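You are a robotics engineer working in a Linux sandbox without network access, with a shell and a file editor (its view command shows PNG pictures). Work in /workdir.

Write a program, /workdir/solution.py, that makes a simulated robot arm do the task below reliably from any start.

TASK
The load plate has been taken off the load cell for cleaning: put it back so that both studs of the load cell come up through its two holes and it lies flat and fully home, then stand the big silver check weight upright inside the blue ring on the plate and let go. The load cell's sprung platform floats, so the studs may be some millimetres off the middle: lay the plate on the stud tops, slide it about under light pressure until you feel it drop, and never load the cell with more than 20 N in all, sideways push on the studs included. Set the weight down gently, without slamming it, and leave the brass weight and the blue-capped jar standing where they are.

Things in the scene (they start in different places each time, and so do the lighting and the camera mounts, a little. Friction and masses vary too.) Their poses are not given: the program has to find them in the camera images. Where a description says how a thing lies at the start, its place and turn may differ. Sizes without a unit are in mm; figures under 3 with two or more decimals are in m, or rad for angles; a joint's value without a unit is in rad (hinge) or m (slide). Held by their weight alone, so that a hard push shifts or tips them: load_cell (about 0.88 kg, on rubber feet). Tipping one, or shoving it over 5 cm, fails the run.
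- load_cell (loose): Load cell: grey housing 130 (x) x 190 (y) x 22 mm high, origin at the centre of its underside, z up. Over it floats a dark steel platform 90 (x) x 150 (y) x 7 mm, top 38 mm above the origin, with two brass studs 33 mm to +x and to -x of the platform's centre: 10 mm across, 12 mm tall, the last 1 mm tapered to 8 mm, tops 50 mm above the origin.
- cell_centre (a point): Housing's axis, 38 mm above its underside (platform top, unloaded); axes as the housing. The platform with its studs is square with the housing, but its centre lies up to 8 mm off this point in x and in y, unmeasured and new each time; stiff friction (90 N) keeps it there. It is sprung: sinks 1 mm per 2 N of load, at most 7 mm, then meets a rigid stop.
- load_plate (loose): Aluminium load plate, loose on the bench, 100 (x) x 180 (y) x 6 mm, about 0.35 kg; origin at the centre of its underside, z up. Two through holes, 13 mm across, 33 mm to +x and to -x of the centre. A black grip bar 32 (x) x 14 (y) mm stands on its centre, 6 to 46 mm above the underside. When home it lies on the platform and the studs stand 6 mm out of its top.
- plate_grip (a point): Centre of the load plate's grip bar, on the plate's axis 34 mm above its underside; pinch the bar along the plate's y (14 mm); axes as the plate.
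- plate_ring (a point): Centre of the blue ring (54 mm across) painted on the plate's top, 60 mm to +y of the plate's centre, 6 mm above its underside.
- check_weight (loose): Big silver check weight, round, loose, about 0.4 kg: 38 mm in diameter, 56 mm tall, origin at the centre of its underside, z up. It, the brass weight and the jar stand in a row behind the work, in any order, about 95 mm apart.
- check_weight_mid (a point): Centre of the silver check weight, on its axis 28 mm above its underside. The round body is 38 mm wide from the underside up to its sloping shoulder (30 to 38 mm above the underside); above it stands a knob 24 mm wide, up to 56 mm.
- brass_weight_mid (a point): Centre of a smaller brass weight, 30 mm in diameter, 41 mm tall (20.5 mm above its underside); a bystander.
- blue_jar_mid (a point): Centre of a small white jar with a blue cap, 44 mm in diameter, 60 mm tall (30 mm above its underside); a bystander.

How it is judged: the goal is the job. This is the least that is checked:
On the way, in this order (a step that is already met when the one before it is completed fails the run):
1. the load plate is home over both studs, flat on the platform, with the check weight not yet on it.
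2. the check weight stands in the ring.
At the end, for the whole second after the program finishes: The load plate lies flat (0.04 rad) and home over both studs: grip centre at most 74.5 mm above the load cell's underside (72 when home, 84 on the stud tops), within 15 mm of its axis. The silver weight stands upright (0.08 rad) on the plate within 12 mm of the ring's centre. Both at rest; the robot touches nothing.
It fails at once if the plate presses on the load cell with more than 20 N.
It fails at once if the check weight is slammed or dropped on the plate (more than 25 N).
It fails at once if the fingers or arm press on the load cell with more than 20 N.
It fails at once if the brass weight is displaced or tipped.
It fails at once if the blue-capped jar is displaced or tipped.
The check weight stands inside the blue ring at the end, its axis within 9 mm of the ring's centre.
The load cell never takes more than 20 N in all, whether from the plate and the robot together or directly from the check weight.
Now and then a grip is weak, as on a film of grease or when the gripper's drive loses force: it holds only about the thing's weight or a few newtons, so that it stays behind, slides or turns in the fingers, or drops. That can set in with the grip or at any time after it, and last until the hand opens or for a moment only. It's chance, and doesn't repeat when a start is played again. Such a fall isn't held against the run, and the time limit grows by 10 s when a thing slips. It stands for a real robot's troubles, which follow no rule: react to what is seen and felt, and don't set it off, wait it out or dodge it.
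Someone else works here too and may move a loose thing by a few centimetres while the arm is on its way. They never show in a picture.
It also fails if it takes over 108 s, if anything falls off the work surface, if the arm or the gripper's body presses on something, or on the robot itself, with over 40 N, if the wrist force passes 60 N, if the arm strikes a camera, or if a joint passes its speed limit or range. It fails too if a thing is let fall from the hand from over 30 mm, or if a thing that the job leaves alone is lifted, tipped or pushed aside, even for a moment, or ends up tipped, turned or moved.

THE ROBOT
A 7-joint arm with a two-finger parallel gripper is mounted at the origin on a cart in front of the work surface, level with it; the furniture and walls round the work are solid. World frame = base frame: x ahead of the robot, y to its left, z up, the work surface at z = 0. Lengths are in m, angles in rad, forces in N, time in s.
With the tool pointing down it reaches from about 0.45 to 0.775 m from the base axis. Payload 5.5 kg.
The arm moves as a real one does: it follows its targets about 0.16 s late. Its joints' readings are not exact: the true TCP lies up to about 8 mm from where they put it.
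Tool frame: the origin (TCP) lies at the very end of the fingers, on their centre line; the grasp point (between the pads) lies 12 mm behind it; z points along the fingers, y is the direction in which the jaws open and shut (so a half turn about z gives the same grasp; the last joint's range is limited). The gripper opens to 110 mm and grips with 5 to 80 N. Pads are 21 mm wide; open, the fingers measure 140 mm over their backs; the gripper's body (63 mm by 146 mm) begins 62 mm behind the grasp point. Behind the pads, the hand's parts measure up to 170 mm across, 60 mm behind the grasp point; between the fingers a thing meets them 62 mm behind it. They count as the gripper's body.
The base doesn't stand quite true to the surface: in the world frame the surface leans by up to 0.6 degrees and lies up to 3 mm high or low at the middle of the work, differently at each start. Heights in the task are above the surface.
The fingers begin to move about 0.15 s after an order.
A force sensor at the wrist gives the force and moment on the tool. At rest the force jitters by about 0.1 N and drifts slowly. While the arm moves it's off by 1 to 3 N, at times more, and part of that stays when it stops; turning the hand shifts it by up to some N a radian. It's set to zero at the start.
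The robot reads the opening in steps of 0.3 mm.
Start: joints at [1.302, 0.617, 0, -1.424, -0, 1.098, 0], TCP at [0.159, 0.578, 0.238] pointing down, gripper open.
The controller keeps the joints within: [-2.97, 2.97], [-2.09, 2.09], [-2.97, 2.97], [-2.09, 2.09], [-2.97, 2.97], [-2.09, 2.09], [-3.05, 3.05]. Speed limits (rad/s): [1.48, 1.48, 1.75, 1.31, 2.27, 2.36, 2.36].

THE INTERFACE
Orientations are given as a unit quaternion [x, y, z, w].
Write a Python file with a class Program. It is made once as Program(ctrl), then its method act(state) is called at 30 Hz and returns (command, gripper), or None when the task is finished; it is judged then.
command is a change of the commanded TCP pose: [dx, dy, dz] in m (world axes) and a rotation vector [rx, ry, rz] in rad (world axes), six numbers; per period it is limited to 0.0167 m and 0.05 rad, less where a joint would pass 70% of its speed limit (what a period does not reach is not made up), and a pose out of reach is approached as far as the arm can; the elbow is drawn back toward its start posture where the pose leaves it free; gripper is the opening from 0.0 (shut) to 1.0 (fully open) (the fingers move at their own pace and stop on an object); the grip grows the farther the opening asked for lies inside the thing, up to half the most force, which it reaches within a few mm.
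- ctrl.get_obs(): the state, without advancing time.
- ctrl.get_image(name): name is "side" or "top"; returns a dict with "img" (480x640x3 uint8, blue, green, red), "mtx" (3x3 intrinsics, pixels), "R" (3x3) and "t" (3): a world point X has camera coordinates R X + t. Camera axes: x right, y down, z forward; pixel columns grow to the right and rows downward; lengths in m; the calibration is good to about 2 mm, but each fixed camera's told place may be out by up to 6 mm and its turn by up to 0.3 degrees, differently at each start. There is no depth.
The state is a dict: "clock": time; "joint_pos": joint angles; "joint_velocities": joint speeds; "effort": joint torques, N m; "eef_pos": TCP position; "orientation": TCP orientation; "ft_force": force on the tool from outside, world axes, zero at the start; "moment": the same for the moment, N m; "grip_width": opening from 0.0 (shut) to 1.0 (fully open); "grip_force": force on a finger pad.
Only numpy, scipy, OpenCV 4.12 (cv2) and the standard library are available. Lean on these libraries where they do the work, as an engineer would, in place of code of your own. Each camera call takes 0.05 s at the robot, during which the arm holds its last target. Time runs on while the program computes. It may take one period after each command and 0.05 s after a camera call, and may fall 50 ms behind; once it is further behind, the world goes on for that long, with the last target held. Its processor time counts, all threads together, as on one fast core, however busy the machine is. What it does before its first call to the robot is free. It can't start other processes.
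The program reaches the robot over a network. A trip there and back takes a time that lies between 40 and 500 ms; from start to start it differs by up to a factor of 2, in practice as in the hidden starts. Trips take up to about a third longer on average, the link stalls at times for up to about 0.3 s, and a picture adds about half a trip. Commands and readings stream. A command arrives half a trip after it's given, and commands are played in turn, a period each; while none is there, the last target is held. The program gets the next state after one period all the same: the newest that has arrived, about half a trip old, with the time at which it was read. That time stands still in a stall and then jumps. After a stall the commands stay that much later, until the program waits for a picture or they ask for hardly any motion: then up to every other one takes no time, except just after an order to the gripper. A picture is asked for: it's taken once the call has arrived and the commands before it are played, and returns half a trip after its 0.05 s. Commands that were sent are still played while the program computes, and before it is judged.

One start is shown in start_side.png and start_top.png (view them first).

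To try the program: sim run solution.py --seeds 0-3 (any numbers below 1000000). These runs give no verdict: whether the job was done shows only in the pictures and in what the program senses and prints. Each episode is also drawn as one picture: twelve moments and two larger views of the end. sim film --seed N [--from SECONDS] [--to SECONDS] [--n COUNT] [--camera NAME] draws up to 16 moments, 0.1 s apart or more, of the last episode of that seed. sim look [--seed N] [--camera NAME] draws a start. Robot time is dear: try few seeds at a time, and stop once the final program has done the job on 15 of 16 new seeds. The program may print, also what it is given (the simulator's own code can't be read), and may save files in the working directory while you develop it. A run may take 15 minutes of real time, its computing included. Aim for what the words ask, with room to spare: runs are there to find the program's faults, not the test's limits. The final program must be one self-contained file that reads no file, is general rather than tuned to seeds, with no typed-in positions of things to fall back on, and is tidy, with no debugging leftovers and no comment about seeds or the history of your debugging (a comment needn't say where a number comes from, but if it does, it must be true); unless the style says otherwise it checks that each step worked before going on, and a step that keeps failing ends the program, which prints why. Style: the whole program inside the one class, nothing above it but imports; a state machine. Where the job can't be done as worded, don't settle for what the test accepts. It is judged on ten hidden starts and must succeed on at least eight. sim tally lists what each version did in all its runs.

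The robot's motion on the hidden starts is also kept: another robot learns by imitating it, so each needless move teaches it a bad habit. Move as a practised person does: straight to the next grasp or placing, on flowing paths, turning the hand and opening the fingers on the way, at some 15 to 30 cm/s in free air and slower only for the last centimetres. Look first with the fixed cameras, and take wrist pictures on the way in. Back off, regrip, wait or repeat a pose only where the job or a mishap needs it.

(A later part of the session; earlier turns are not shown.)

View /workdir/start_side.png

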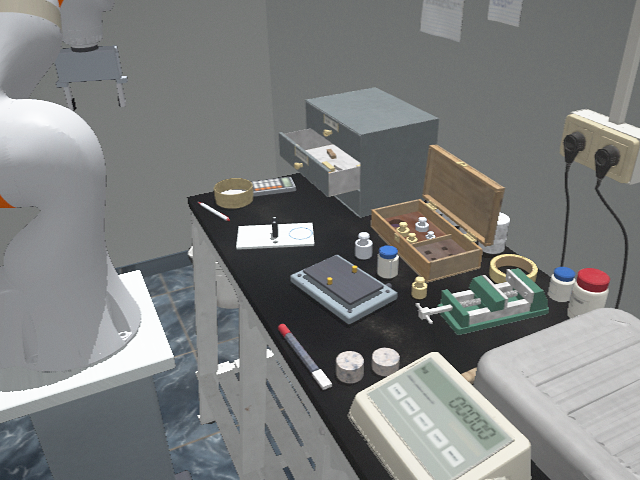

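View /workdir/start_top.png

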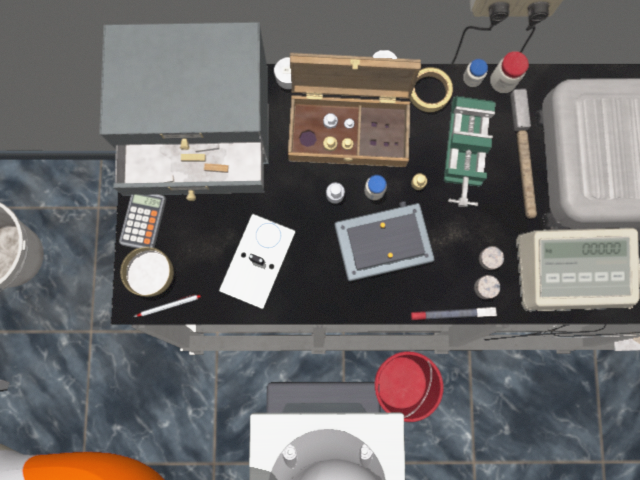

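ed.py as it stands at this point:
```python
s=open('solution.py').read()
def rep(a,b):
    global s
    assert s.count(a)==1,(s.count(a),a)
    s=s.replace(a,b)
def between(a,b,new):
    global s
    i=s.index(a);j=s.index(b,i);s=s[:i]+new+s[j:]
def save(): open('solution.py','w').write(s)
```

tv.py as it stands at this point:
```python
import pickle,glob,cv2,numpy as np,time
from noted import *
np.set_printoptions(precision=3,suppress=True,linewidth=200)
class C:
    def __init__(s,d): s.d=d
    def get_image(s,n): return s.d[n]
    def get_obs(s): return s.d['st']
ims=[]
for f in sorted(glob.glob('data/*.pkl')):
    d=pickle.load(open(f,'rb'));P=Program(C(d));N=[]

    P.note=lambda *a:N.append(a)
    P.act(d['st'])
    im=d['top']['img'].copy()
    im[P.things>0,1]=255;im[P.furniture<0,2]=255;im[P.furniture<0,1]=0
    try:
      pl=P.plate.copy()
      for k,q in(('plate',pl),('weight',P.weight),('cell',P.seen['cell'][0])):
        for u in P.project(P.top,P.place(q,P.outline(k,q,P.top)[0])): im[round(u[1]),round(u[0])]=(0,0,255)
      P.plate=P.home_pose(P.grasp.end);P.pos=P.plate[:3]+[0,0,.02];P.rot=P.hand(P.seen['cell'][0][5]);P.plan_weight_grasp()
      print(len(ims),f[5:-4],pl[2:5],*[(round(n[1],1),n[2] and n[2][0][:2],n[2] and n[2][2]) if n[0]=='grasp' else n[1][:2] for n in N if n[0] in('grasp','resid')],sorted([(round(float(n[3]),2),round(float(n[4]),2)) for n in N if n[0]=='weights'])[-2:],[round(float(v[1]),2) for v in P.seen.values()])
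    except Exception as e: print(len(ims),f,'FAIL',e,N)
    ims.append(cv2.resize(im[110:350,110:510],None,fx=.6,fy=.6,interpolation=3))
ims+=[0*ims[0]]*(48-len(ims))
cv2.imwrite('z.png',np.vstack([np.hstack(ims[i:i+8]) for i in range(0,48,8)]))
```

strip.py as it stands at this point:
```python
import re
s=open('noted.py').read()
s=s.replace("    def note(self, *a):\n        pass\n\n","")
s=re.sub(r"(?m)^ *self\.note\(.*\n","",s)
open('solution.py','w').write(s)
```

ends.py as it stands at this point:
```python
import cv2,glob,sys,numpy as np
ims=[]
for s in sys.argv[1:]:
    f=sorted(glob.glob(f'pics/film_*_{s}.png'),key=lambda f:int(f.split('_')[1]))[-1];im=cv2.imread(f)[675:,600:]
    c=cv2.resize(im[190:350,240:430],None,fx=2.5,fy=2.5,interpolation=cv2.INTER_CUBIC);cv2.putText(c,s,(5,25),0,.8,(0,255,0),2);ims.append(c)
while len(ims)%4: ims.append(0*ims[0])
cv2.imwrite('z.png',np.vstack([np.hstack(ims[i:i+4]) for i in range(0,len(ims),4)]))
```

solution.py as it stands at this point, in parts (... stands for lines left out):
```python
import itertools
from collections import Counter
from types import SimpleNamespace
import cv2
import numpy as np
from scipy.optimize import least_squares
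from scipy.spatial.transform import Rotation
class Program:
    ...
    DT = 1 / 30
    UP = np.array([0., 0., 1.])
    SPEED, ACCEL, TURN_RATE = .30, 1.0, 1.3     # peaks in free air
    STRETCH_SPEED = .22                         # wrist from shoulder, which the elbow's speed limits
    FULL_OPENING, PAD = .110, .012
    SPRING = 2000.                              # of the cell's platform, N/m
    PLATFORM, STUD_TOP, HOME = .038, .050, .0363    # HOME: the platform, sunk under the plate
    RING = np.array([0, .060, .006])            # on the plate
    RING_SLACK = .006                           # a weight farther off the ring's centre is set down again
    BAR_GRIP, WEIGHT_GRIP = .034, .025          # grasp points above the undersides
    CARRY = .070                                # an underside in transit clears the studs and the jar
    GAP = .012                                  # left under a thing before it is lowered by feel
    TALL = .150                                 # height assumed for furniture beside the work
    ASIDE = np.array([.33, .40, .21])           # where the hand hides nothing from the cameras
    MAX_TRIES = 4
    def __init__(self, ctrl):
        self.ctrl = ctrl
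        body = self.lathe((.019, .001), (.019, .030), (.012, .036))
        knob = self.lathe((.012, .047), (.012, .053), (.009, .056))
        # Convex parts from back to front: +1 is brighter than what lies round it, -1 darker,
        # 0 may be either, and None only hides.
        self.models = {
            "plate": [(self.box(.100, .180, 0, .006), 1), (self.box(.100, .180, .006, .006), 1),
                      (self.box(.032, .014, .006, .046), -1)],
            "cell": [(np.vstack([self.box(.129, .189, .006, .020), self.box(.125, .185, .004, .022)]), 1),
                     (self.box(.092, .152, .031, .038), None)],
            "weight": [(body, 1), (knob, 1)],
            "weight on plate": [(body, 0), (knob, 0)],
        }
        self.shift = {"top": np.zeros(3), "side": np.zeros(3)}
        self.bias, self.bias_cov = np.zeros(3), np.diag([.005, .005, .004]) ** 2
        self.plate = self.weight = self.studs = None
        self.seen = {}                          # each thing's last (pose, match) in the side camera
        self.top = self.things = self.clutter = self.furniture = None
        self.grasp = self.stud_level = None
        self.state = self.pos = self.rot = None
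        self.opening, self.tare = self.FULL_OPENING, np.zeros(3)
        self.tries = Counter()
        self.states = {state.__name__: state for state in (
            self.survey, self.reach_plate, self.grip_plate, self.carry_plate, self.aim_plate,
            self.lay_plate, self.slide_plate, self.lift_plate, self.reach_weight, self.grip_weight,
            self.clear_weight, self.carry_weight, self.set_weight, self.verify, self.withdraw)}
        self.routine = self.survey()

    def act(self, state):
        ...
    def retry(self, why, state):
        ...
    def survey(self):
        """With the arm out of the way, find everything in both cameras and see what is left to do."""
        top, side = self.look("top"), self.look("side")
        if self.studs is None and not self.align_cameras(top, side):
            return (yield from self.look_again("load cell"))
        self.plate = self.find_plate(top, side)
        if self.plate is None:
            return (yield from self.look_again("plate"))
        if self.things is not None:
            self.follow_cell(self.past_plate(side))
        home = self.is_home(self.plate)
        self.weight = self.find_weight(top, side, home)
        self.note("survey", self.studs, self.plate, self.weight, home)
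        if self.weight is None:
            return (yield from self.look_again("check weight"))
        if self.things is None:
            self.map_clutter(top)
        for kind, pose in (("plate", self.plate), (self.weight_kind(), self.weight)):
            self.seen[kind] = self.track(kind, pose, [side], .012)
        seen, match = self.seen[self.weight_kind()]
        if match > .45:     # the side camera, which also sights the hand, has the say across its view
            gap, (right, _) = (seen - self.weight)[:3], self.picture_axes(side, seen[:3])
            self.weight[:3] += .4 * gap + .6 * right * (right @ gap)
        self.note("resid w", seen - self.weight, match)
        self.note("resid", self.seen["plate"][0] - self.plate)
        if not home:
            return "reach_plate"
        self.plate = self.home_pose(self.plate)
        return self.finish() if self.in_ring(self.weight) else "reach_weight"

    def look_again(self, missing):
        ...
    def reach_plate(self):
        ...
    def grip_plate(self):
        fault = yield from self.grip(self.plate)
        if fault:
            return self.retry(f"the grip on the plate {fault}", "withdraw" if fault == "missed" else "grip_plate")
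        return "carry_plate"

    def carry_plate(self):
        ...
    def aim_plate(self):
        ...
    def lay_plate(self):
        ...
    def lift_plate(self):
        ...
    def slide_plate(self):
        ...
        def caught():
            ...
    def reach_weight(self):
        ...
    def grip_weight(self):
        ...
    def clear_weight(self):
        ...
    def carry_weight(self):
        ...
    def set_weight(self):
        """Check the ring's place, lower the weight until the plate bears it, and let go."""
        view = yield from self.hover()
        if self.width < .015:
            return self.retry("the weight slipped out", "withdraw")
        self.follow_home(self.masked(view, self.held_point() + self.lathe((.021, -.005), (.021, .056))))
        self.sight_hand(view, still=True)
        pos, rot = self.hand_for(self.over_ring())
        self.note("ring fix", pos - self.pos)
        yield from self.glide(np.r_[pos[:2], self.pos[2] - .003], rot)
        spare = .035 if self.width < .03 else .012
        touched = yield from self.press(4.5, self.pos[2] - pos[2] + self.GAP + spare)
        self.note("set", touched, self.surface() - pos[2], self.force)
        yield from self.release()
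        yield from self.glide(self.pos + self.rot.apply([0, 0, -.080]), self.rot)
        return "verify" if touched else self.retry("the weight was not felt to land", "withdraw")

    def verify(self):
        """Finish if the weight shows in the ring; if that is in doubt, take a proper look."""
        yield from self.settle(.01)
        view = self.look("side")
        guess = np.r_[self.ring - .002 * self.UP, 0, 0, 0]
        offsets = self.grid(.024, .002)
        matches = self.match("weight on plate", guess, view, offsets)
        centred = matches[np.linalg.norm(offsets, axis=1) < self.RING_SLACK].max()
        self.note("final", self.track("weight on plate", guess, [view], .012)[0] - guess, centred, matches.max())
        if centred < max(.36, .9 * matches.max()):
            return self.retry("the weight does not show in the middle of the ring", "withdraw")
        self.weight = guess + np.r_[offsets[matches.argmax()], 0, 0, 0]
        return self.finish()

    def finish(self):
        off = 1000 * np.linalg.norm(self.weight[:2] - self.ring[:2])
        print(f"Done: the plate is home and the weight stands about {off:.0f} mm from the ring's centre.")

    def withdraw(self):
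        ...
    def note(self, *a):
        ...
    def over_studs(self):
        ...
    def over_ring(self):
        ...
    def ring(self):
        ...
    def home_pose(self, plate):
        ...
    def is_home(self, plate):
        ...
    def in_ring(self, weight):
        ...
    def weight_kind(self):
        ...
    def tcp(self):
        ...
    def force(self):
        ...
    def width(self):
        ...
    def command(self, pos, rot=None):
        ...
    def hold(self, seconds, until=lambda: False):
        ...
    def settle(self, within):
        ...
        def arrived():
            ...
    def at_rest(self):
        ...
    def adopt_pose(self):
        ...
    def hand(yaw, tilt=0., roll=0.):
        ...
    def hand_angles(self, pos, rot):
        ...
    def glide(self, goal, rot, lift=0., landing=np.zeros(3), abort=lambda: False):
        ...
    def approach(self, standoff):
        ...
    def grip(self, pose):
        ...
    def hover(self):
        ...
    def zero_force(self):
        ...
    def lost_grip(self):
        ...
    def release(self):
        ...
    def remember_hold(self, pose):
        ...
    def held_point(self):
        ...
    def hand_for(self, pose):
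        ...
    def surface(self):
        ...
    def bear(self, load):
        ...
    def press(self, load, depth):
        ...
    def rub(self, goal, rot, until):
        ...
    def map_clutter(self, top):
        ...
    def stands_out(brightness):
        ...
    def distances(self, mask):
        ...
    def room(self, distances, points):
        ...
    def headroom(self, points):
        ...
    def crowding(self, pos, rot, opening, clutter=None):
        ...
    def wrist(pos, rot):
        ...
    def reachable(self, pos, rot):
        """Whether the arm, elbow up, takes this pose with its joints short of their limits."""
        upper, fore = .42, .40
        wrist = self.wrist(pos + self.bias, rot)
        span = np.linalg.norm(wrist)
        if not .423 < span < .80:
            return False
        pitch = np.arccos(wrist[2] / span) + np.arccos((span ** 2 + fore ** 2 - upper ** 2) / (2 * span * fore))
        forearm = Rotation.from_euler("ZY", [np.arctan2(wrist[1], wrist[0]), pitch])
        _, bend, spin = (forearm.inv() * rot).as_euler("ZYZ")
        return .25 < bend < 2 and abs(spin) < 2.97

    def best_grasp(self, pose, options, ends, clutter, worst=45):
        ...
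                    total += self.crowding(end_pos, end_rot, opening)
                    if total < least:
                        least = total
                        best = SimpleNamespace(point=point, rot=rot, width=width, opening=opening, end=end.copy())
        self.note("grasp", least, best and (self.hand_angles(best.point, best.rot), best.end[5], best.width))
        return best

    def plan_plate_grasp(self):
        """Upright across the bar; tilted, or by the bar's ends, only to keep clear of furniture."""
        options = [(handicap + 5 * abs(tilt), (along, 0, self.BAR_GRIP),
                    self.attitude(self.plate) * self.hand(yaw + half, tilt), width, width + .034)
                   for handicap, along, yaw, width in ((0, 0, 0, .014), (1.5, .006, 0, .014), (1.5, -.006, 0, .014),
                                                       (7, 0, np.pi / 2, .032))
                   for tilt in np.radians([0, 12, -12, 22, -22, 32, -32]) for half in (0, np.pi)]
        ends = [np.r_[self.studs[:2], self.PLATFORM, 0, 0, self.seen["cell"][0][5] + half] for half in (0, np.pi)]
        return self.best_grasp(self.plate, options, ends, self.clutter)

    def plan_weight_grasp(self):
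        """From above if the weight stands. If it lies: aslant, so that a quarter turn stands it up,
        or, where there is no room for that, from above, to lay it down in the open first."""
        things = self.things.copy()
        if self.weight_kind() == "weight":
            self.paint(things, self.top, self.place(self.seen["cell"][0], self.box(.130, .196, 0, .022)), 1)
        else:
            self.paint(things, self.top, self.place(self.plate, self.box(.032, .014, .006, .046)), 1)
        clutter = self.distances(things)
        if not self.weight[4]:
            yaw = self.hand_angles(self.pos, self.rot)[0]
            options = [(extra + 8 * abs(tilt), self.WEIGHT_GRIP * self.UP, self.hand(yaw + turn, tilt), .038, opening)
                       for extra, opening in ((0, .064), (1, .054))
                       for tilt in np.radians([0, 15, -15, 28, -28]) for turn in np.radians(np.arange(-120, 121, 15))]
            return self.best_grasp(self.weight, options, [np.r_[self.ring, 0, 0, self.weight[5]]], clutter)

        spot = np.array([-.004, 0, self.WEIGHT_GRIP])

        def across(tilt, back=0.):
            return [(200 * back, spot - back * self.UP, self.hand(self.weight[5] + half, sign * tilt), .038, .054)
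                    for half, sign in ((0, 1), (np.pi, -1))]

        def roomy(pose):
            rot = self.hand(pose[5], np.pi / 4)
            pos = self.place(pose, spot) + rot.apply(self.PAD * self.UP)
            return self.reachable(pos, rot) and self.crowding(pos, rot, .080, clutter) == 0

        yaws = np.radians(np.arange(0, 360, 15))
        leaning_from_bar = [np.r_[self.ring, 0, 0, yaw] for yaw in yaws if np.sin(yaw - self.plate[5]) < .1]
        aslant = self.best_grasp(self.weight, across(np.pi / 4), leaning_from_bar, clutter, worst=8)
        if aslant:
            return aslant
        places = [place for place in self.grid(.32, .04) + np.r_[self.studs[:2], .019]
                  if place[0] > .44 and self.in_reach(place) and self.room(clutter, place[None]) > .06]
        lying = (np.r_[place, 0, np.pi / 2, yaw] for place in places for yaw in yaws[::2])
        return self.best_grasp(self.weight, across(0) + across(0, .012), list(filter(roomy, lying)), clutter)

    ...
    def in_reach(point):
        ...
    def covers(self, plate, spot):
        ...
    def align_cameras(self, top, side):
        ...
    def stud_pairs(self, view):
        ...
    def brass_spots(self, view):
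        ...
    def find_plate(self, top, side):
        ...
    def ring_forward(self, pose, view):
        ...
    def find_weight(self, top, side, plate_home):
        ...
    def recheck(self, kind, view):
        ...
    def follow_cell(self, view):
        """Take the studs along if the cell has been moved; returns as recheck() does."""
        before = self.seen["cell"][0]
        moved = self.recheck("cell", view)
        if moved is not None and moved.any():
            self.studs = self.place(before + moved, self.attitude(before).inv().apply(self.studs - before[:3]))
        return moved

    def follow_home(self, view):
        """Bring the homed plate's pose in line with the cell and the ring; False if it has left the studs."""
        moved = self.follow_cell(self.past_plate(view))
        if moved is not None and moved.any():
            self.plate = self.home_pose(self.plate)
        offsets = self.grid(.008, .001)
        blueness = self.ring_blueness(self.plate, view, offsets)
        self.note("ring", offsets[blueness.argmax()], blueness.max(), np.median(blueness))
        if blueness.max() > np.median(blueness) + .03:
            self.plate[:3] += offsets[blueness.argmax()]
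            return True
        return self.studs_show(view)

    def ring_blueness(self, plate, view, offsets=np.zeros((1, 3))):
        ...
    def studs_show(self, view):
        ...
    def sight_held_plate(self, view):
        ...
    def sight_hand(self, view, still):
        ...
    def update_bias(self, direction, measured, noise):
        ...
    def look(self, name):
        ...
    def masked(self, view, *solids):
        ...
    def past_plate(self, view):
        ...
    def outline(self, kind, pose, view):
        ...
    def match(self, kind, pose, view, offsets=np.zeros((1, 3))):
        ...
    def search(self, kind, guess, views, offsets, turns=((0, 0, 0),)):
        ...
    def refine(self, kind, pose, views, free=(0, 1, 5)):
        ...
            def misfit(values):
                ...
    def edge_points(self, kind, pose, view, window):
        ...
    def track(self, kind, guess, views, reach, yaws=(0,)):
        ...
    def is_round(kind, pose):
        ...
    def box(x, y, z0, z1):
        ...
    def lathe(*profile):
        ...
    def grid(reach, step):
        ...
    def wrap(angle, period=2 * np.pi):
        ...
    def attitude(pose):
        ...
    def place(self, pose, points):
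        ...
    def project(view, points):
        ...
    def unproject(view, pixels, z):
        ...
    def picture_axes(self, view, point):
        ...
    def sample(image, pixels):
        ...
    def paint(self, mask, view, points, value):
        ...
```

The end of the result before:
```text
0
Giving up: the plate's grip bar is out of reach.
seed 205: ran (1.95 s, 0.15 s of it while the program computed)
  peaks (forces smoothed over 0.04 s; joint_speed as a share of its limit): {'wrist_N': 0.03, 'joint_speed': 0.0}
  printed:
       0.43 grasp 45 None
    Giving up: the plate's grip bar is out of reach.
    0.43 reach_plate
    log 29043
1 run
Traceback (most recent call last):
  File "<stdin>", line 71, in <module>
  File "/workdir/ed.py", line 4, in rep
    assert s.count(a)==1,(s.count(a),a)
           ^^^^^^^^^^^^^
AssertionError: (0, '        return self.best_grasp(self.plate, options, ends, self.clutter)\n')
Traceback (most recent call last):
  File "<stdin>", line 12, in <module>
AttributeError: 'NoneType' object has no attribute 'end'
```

```bash
cd /workdir; cp noted.py solution.py; python3 - <<'E' || exit
from ed import *
rep('''        self.weight = guess + np.r_[offsets[matches.argmax()], 0, 0, 0]
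        return self.finish()

    def finish(self):
        off = 1000 * np.linalg.norm(self.weight[:2] - self.ring[:2])
        print(f"Done: the plate is home and the weight stands about {off:.0f} mm from the ring's centre.")
''','''        return "finish"

    def finish(self):
        print("Done: the plate is home and the weight stands in the ring.")
        yield self.command(self.pos)
''')
rep('return self.finish() if self.in_ring','return "finish" if self.in_ring')
rep('''        return "carry_plate"
''','''        return "carry_plate" if self.grasp.end[2] else "clear_plate"

    def clear_plate(self):
        """Draw the plate out from beside the furniture, to where it can be gripped upright."""
        pos, rot = self.hand_for(self.grasp.end)
        arrived = yield from self.glide(pos + .002 * self.UP, rot, lift=.006, landing=.004 * self.UP,
                                        abort=self.lost_grip)
        yield from self.settle(.002)
        yield from self.release()
        if not arrived:
            return self.retry("the plate slipped out", "withdraw")
        seen, match = self.seen["plate"]
        self.seen["plate"], self.plate = (seen + self.grasp.end - self.plate, match), self.grasp.end
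        return self.retry("the plate lay too close to the furniture", "reach_plate")
''')
between('        self.states = {','        self.routine = self.survey()','''        self.states = {state.__name__: state for state in (
            self.survey, self.reach_plate, self.grip_plate, self.clear_plate, self.carry_plate, self.aim_plate,
            self.lay_plate, self.slide_plate, self.lift_plate, self.reach_weight, self.grip_weight,
            self.clear_weight, self.carry_weight, self.set_weight, self.verify, self.finish, self.withdraw)}
''')
between('    def plan_plate_grasp(','    def plan_weight_grasp(','''    def plan_plate_grasp(self):
        """Across the bar, tilted only to keep clear of furniture. If no such grasp also reaches the cell,
        any grasp that serves to draw the plate out into the open."""
        def options(*holds):
            return [(handicap + 5 * abs(tilt), (along, 0, self.BAR_GRIP),
                     self.attitude(self.plate) * self.hand(yaw + half, tilt), width, width + .034)
                    for handicap, along, yaw, width in holds
                    for tilt in np.radians([0, 12, -12, 22, -22, 32, -32]) for half in (0, np.pi)]

        across = options((0, 0, 0, .014), (1.5, .006, 0, .014), (1.5, -.006, 0, .014))
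        by_ends = options((5, 0, np.pi / 2, .032))
        homes = [np.r_[self.studs[:2], self.PLATFORM, 0, 0, self.seen["cell"][0][5] + half] for half in (0, np.pi)]
        return (self.best_grasp(self.plate, across, homes, self.clutter, worst=8)
                or self.best_grasp(self.plate, across + by_ends, self.open_place(), self.clutter)
                or self.best_grasp(self.plate, across, homes, self.clutter))

    def open_place(self):
        """The nearest pose on the bench, as a list of one or none, at which the plate can be gripped upright."""
        things = self.things & (self.furniture > 0)
        self.paint(things, self.top, self.place(self.seen["cell"][0], self.box(.130, .196, 0, .022)), 1)
        self.paint(things, self.top, self.place(self.weight, self.lathe((.019, 0), (.019, .03))), 1)
        clutter = self.distances(things)
        footprint = np.array(list(itertools.product(np.linspace(-.05, .05, 11), np.linspace(-.09, .09, 19), [.006])))
        footprint = self.place(self.plate, footprint)
        rot = self.hand(self.wrap(self.plate[5], np.pi))
        for move in sorted(self.grid(.1, .0125), key=np.linalg.norm) if self.plate[2] == 0 else ():
            pos = self.plate[:3] + move + (self.BAR_GRIP - self.PAD) * self.UP
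            if (all(self.room(clutter, footprint + share * move) > .008 for share in (.5, 1)) and pos[0] > .44
                    and self.reachable(pos, rot) and self.crowding(pos, rot, .048) == 0):
                return [self.plate + np.r_[move, 0, 0, 0]]
        return []

''')
save()
E
cp solution.py noted.py; python3 tv.py | grep -c FAIL; cat > cov.py <<'E'
import pickle,glob,numpy as np,time
from noted import *
np.set_printoptions(precision=3,suppress=True,linewidth=200)
class C:
    def __init__(s,d): s.d=d
    def get_image(s,n): return s.d[n]
    def get_obs(s): return s.d['st']
rng=np.random.default_rng(0);cnt=Counter()
for f in glob.glob('d205/*')+sorted(glob.glob('data/*'))[::6]:
    d=pickle.load(open(f,'rb'));P=Program(C(d));P.act(d['st'])
    if 'd205' in f: print(P.grasp.end,P.hand_angles(P.grasp.point,P.grasp.rot))
    for i in range(30):
        P.plate=np.r_[rng.uniform(.42,.585),rng.uniform(.1,.25),0,0,0,rng.uniform(-3.1,3.1)]
        if np.hypot(*P.plate[:2])<.435: continue
        g=P.plan_plate_grasp();k='none' if g is None else 'direct' if g.end[2] else 'shift%.3f'%g.width;cnt[k]+=1
        if g is None: print(P.plate[[0,1,5]],P.open_place())
print(cnt)
E
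python3 cov.py
```

```text
0
[ 0.523  0.183  0.     0.     0.    -2.859] [ 0.283 -0.209  0.   ]
[ 0.574  0.222 -3.083] [array([ 0.524,  0.21 ,  0.   ,  0.   ,  0.   , -3.083])]
[0.582 0.203 0.933] [array([0.494, 0.178, 0.   , 0.   , 0.   , 0.933])]
[0.577 0.169 1.598] [array([0.489, 0.169, 0.   , 0.   , 0.   , 1.598])]
[ 0.565  0.177 -0.965] [array([ 0.503,  0.177,  0.   ,  0.   ,  0.   , -0.965])]
[ 0.584  0.147 -1.967] [array([ 0.522,  0.11 ,  0.   ,  0.   ,  0.   , -1.967])]
[0.565 0.222 1.041] [array([0.503, 0.222, 0.   , 0.   , 0.   , 1.041])]
[0.578 0.239 1.539] [array([0.503, 0.214, 0.   , 0.   , 0.   , 1.539])]
[ 0.581  0.188 -1.118] [array([ 0.506,  0.163,  0.   ,  0.   ,  0.   , -1.118])]
[0.581 0.176 1.571] [array([0.506, 0.176, 0.   , 0.   , 0.   , 1.571])]
[0.571 0.171 2.255] [array([0.496, 0.171, 0.   , 0.   , 0.   , 2.255])]
[0.574 0.203 2.007] [array([0.499, 0.19 , 0.   , 0.   , 0.   , 2.007])]
[ 0.561  0.223 -0.674] [array([ 0.498,  0.198,  0.   ,  0.   ,  0.   , -0.674])]
[0.558 0.214 1.186] [array([0.496, 0.214, 0.   , 0.   , 0.   , 1.186])]
[ 0.571  0.223 -1.99 ] [array([ 0.496,  0.223,  0.   ,  0.   ,  0.   , -1.99 ])]
[0.583 0.14  2.05 ] [array([0.508, 0.102, 0.   , 0.   , 0.   , 2.05 ])]
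[0.582 0.226 1.725] [array([0.495, 0.188, 0.   , 0.   , 0.   , 1.725])]
[ 0.567  0.195 -0.891] [array([ 0.504,  0.157,  0.   ,  0.   ,  0.   , -0.891])]
[ 0.575  0.158 -2.078] [array([ 0.55 ,  0.108,  0.   ,  0.   ,  0.   , -2.078])]
[ 0.568  0.167 -0.579] [array([ 0.506,  0.167,  0.   ,  0.   ,  0.   , -0.579])]
[ 0.573  0.163 -0.708] [array([ 0.498,  0.163,  0.   ,  0.   ,  0.   , -0.708])]
[ 0.56   0.233 -2.632] [array([ 0.523,  0.233,  0.   ,  0.   ,  0.   , -2.632])]
[0.578 0.207 2.555] [array([0.515, 0.182, 0.   , 0.   , 0.   , 2.555])]
[ 0.575  0.22  -2.341] [array([ 0.513,  0.183,  0.   ,  0.   ,  0.   , -2.341])]
[ 0.584  0.238 -1.303] [array([ 0.509,  0.175,  0.   ,  0.   ,  0.   , -1.303])]
Counter({'direct': 206, 'none': 24, 'shift0.032': 22, 'shift0.014': 18})
```

```bash
cd /workdir; cp noted.py keep.py; sed -i 's/return .25 < bend/return .12 < bend/' noted.py; python3 cov.py | tail -1; sed -i 's/22, -22, 32, -32/22, -22, 32, -32, 42, -42/' noted.py;  python3 cov.py | tail -1; cp keep.py noted.py; (cat noted.py devtail.py; echo "QUIET+=('survey','hand');CHECK=False") > dev.py;  sim run dev.py --seeds 205
```

```text
Counter({'direct': 208, 'shift0.032': 26, 'none': 19, 'shift0.014': 17})
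Counter({'direct': 212, 'shift0.032': 24, 'shift0.014': 17, 'none': 17})
seed 205: ran (25.87 s, 0.23 s of it while the program computed)
  peaks (forces smoothed over 0.04 s; joint_speed as a share of its limit): {'wrist_N': 5.52, 'joint_speed': 0.54}; upsets: ['load_plate was moved 21 mm at 3.2 s']
  printed:
       0.43 grasp 8 None
       0.43 grasp 9.1365 (array([ 0.2826, -0.2094,  0.    ]), np.float64(-2.8589856132626608), 0.014)
    0.43 reach_plate
       4.33 recheck cell [-0.      0.      0.      0.      0.     -0.0002] 0.8319 0.8317 0.8328
       4.33 recheck plate [-0.0025 -0.0215  0.      0.      0.      0.0035] 0.8101 0.2342 0.711
       4.33 grasp 8 None
       4.33 grasp 2.5862 (array([ 0.2861, -0.2094,  0.    ]), np.float64(-2.855530857590464), 0.014)
    4.33 grip_plate
       5.83 grip 0.0138 39.9823 [-0.0016  0.0007  0.    ]
    5.83 clear_plate
    7.2 s: the plate lay too close to the furniture.
       7.22 grasp 0.3685 (array([0.2861, 0.    , 0.    ]), np.float64(2.988095171099687), 0.014)
    7.22 reach_plate
       8.32 recheck cell [-0.0001 -0.      0.      0.      0.      0.001 ] 0.8302 0.8296 0.8328
       8.32 recheck plate [ 0.0018 -0.0034  0.      0.      0.     -0.0018] 0.8206 0.8107 0.8101
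    8.32 grip_plate
       9.60 grip 0.0138 39.9925 [-0.0014  0.0006  0.    ]
    9.60 carry_plate
    11.27 aim_plate
       11.82 held [ 0.     -0.0023  0.      0.      0.      0.0012] 0.6583 0.0151 0.6677
       11.82 recheck cell [-0.0001  0.0001  0.      0.      0.      0.0023] 0.8259 0.8253 0.8328
    12.01 lay_plate
       14.42 contact -0.012 [ 0.0003 -0.0001  0.      0.      0.     -0.0075] 0.5377 True [-1.3752 -0.3285  7.9819]
       14.75 grasp 0.0 (array([-0.1547,  0.    ,  0.    ]), np.float64(0.0), 0.038)
    14.75 reach_weight
       17.20 recheck cell [-0.0001  0.0001  0.      0.      0.      0.0025] 0.8298 0.8292 0.8328
       17.20 ring [0.001 0.    0.   ] 0.1275329 0.048291843
       17.20 recheck weight [ 0.0002 -0.0002  0.      0.      0.      0.    ] 0.8239 0.8394 0.8181
    17.20 grip_weight
       18.57 grip 0.0357 39.9402 [-0.0019  0.0028 -0.002 ]
    18.57 carry_weight
    20.57 set_weight
       21.20 recheck cell [-0.0001  0.0001  0.      0.      0.      0.0009] 0.8277 0.8268 0.8328
       21.20 ring [-0.001 -0.002  0.   ] 0.15294652 0.051253144
       21.20 ring fix [-0.0003 -0.0013  0.0011]
       22.67 set True -0.0126 [-0.4291  0.2766  5.1459]
    23.73 verify
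       24.39 final [-0.0058 -0.0046  0.      0.      0.      0.    ] 0.4966 0.4966
    Done: the plate is home and the weight stands in the ring.
    24.39 finish
    log 29043
seed 205 drawn, picture: /workdir/pics/film_75_205.png
1 run
```

```bash
cd /workdir; cp noted.py solution.py; python3 - <<'E' || exit
from ed import *
rep('''    def follow_home(self, view):
        """Bring the homed plate's pose in line with the cell and the ring; False if it has left the studs."""''','''    def follow_home(self, view, slack=0.):
        """Bring the homed plate's pose in line with the cell, and with the ring if that shows more than
        the slack off. False if the plate has left the studs."""''')
rep('''            self.plate[:3] += offsets[blueness.argmax()]
''','''            offset = offsets[blueness.argmax()]
            if np.linalg.norm(offset) > slack:
                self.plate[:3] += offset
''')
rep('''        self.follow_home(self.masked(view, self.held_point() + self.lathe((.021, -.005), (.021, .056))))
''','''        self.follow_home(self.masked(view, self.held_point() + self.lathe((.021, -.005), (.021, .056))), slack=.004)
''')
save()
E
cp solution.py noted.py; python3 strip.py; grep -n "note" solution.py; awk 'length>120{print FNR": "length}' solution.py; md5sum solution.py; sim run solution.py --seeds 300-307 | grep -v drawn; python3 ends.py 300 301 302 303 304 305 306 307
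```

View /workdir/z.png

```text
5d4b4e95f285352963bc06cb1cab9e7f  solution.py
seed 300: ran (22.67 s, 0.12 s of it while the program computed)
  peaks (forces smoothed over 0.04 s; joint_speed as a share of its limit): {'wrist_N': 5.54, 'joint_speed': 0.49}; upsets: ['load_plate was moved 15 mm at 2.9 s']
  printed:
    Done: the plate is home and the weight stands in the ring.
seed 301: ran (22.0 s, 0.12 s of it while the program computed)
  peaks (forces smoothed over 0.04 s; joint_speed as a share of its limit): {'wrist_N': 5.49, 'joint_speed': 0.5}; upsets: ['load_plate was moved 23 mm at 2.5 s']
  printed:
    Done: the plate is home and the weight stands in the ring.
seed 302: ran (20.11 s, 0.23 s of it while the program computed)
  peaks (forces smoothed over 0.04 s; joint_speed as a share of its limit): {'wrist_N': 5.51, 'joint_speed': 0.52}; upsets: ['load_plate was moved 35 mm at 2.9 s']
  printed:
    Done: the plate is home and the weight stands in the ring.
seed 303: ran (20.61 s, 0.12 s of it while the program computed)
  peaks (forces smoothed over 0.04 s; joint_speed as a share of its limit): {'wrist_N': 5.6, 'joint_speed': 0.35}
  printed:
    Done: the plate is home and the weight stands in the ring.
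seed 304: ran (21.68 s, 0.16 s of it while the program computed)
  peaks (forces smoothed over 0.04 s; joint_speed as a share of its limit): {'wrist_N': 5.52, 'joint_speed': 0.45}
  printed:
    Done: the plate is home and the weight stands in the ring.
seed 305: ran (28.36 s, 0.17 s of it while the program computed)
  peaks (forces smoothed over 0.04 s; joint_speed as a share of its limit): {'wrist_N': 5.46, 'joint_speed': 0.41}; upsets: ['load_plate was moved 32 mm at 2.6 s']
  printed:
    6.9 s: the plate slipped out.
    Done: the plate is home and the weight stands in the ring.
seed 306: ran (29.63 s, 0.12 s of it while the program computed)
  peaks (forces smoothed over 0.04 s; joint_speed as a share of its limit): {'wrist_N': 5.85, 'joint_speed': 0.47}; upsets: ['load_plate was moved 31 mm at 2.7 s']
  printed:
    19.1 s: the weight slipped out.
    Done: the plate is home and the weight stands in the ring.
seed 307: ran (20.8 s, 0.11 s of it while the program computed)
  peaks (forces smoothed over 0.04 s; joint_speed as a share of its limit): {'wrist_N': 5.43, 'joint_speed': 0.48}
  printed:
    Done: the plate is home and the weight stands in the ring.
8 run
```

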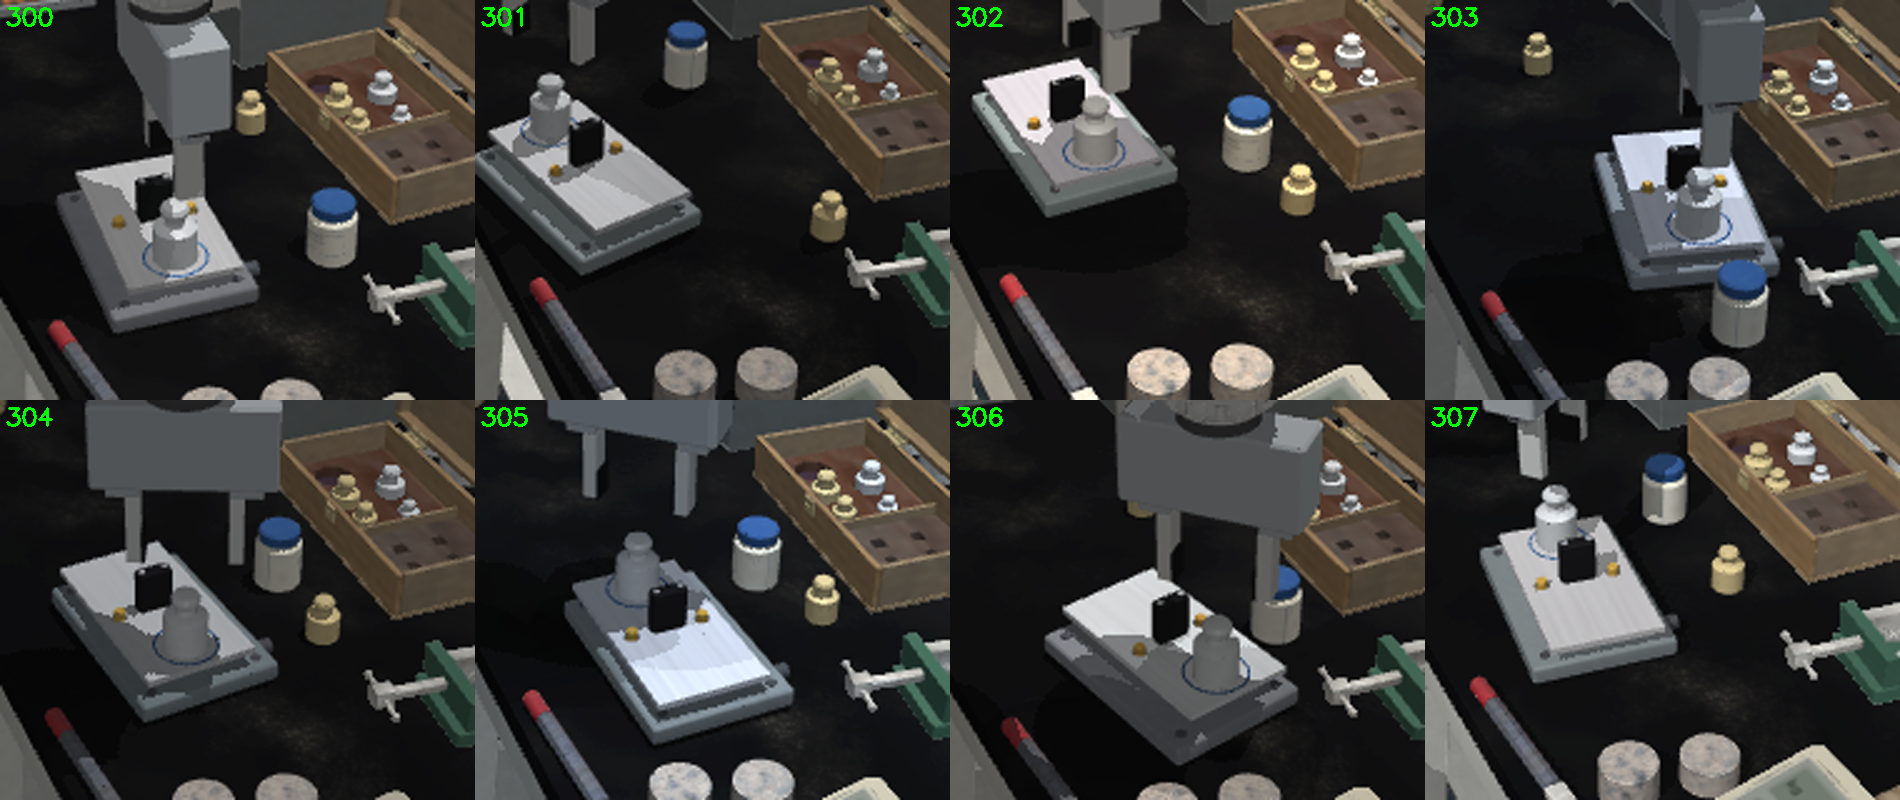

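```bash
cd /workdir && md5sum solution.py && sim run solution.py --seeds 308-315 | grep -v drawn; python3 ends.py 308 309 310 311 312 313 314 315
```

```text
5d4b4e95f285352963bc06cb1cab9e7f  solution.py
seed 308: ran (22.79 s, 0.11 s of it while the program computed)
  peaks (forces smoothed over 0.04 s; joint_speed as a share of its limit): {'wrist_N': 5.51, 'joint_speed': 0.57}; upsets: ['load_plate was moved 21 mm at 2.5 s']
  printed:
    Done: the plate is home and the weight stands in the ring.
seed 309: ran (21.18 s, 0.14 s of it while the program computed)
  peaks (forces smoothed over 0.04 s; joint_speed as a share of its limit): {'wrist_N': 6.08, 'joint_speed': 0.49}
  printed:
    Done: the plate is home and the weight stands in the ring.
seed 310: ran (21.42 s, 0.11 s of it while the program computed)
  peaks (forces smoothed over 0.04 s; joint_speed as a share of its limit): {'wrist_N': 5.69, 'joint_speed': 0.47}
  printed:
    Done: the plate is home and the weight stands in the ring.
seed 311: ran (26.08 s, 0.15 s of it while the program computed)
  peaks (forces smoothed over 0.04 s; joint_speed as a share of its limit): {'wrist_N': 5.65, 'joint_speed': 0.53}
  printed:
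    7.0 s: the plate lay too close to the furniture.
    Done: the plate is home and the weight stands in the ring.
seed 312: ran (21.77 s, 0.1 s of it while the program computed)
  peaks (forces smoothed over 0.04 s; joint_speed as a share of its limit): {'wrist_N': 5.52, 'joint_speed': 0.44}; upsets: ['load_plate was moved 31 mm at 3.0 s']
  printed:
    Done: the plate is home and the weight stands in the ring.
seed 313: ran (21.6 s, 0.11 s of it while the program computed)
  peaks (forces smoothed over 0.04 s; joint_speed as a share of its limit): {'wrist_N': 5.48, 'joint_speed': 0.49}; upsets: ['load_plate was moved 16 mm at 2.5 s']
  printed:
    Done: the plate is home and the weight stands in the ring.
seed 314: ran (21.07 s, 0.14 s of it while the program computed)
  peaks (forces smoothed over 0.04 s; joint_speed as a share of its limit): {'wrist_N': 5.4, 'joint_speed': 0.49}; upsets: ['load_plate was moved 18 mm at 2.5 s']
  printed:
    Done: the plate is home and the weight stands in the ring.
seed 315: ran (21.72 s, 0.11 s of it while the program computed)
  peaks (forces smoothed over 0.04 s; joint_speed as a share of its limit): {'wrist_N': 5.69, 'joint_speed': 0.54}
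  printed:
    Done: the plate is home and the weight stands in the ring.
8 run
```

View /workdir/z.png

```bash
cd /workdir && sim tally | tail -60; head -30 solution.py; grep -n -i "seed\|debug\|open(" solution.py
```

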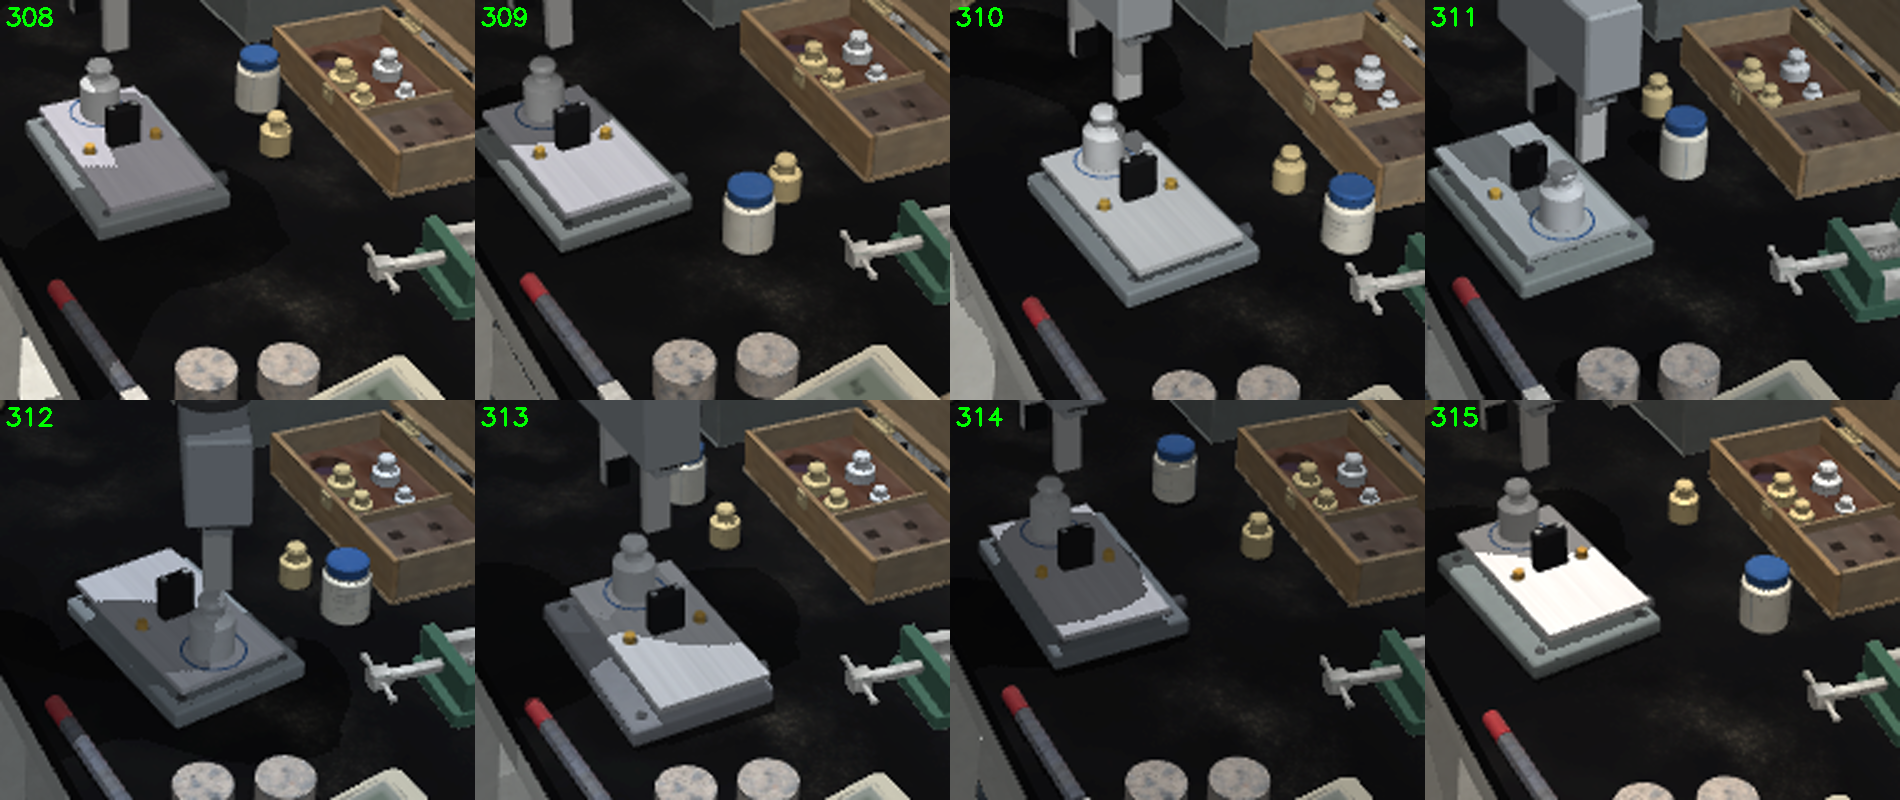

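```text
versions 1-6: 26 runs
version 7, dev2.py: 1 runs, on seeds 7; peak wrist force 70 N, highest fall 46 mm, largest shift of a thing to be left alone 5 mm
version 8, dev2.py: 1 runs, on seeds 7; peak wrist force 45 N, highest fall 46 mm, largest shift of a thing to be left alone 0 mm
version 9, dev2.py: 1 runs, on seeds 7; peak wrist force 5 N, highest fall 46 mm, largest shift of a thing to be left alone 0 mm
version 10, dev.py: 4 runs, on seeds 8-11; peak wrist force 6 N, highest fall 0 mm, largest shift of a thing to be left alone 0 mm
version 11, dev2.py: 2 runs, on seeds 10,14; peak wrist force 6 N, highest fall 34 mm, largest shift of a thing to be left alone 0 mm
version 12, cap.py: 28 runs, on seeds 100-127; peak wrist force 0 N, highest fall 0 mm, largest shift of a thing to be left alone 0 mm
version 13, solution.py: 8 runs, on seeds 200-207; peak wrist force 6 N, highest fall 0 mm, largest shift of a thing to be left alone 0 mm
version 14, cap2.py: 1 runs, on seeds 205; peak wrist force 0 N, highest fall 0 mm, largest shift of a thing to be left alone 0 mm
version 15, dev.py: 1 runs, on seeds 201; peak wrist force 6 N, highest fall 0 mm, largest shift of a thing to be left alone 0 mm
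version 16, dev.py: 1 runs, on seeds 205; peak wrist force 0 N, highest fall 0 mm, largest shift of a thing to be left alone 0 mm
version 17, dev.py: 1 runs, on seeds 205; peak wrist force 6 N, highest fall 0 mm, largest shift of a thing to be left alone 0 mm
version 18, solution.py as it stands: 16 runs, on seeds 300-315; peak wrist force 6 N, highest fall 0 mm, largest shift of a thing to be left alone 0 mm
import itertools
from collections import Counter
from types import SimpleNamespace

import cv2
import numpy as np
from scipy.optimize import least_squares
from scipy.spatial.transform import Rotation


class Program:
    """Puts the load plate back on the load cell and stands the check weight in its ring.

    A state machine: each state is a generator that yields one command per period and returns the
    name of the next state, or None to end. A thing's pose is [x, y, z, roll, pitch, yaw] at the
    centre of its underside, as the cameras see it; adding `bias` gives the arm's own coordinates.
    """

    DT = 1 / 30
    UP = np.array([0., 0., 1.])
    SPEED, ACCEL, TURN_RATE = .30, 1.0, 1.3     # peaks in free air
    STRETCH_SPEED = .22                         # wrist from shoulder, which the elbow's speed limits
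    FULL_OPENING, PAD = .110, .012
    SPRING = 2000.                              # of the cell's platform, N/m
    PLATFORM, STUD_TOP, HOME = .038, .050, .0363    # HOME: the platform, sunk under the plate
    RING = np.array([0, .060, .006])            # on the plate
    RING_SLACK = .006                           # a weight farther off the ring's centre is set down again
    BAR_GRIP, WEIGHT_GRIP = .034, .025          # grasp points above the undersides
    CARRY = .070                                # an underside in transit clears the studs and the jar
    GAP = .012                                  # left under a thing before it is lowered by feel
```

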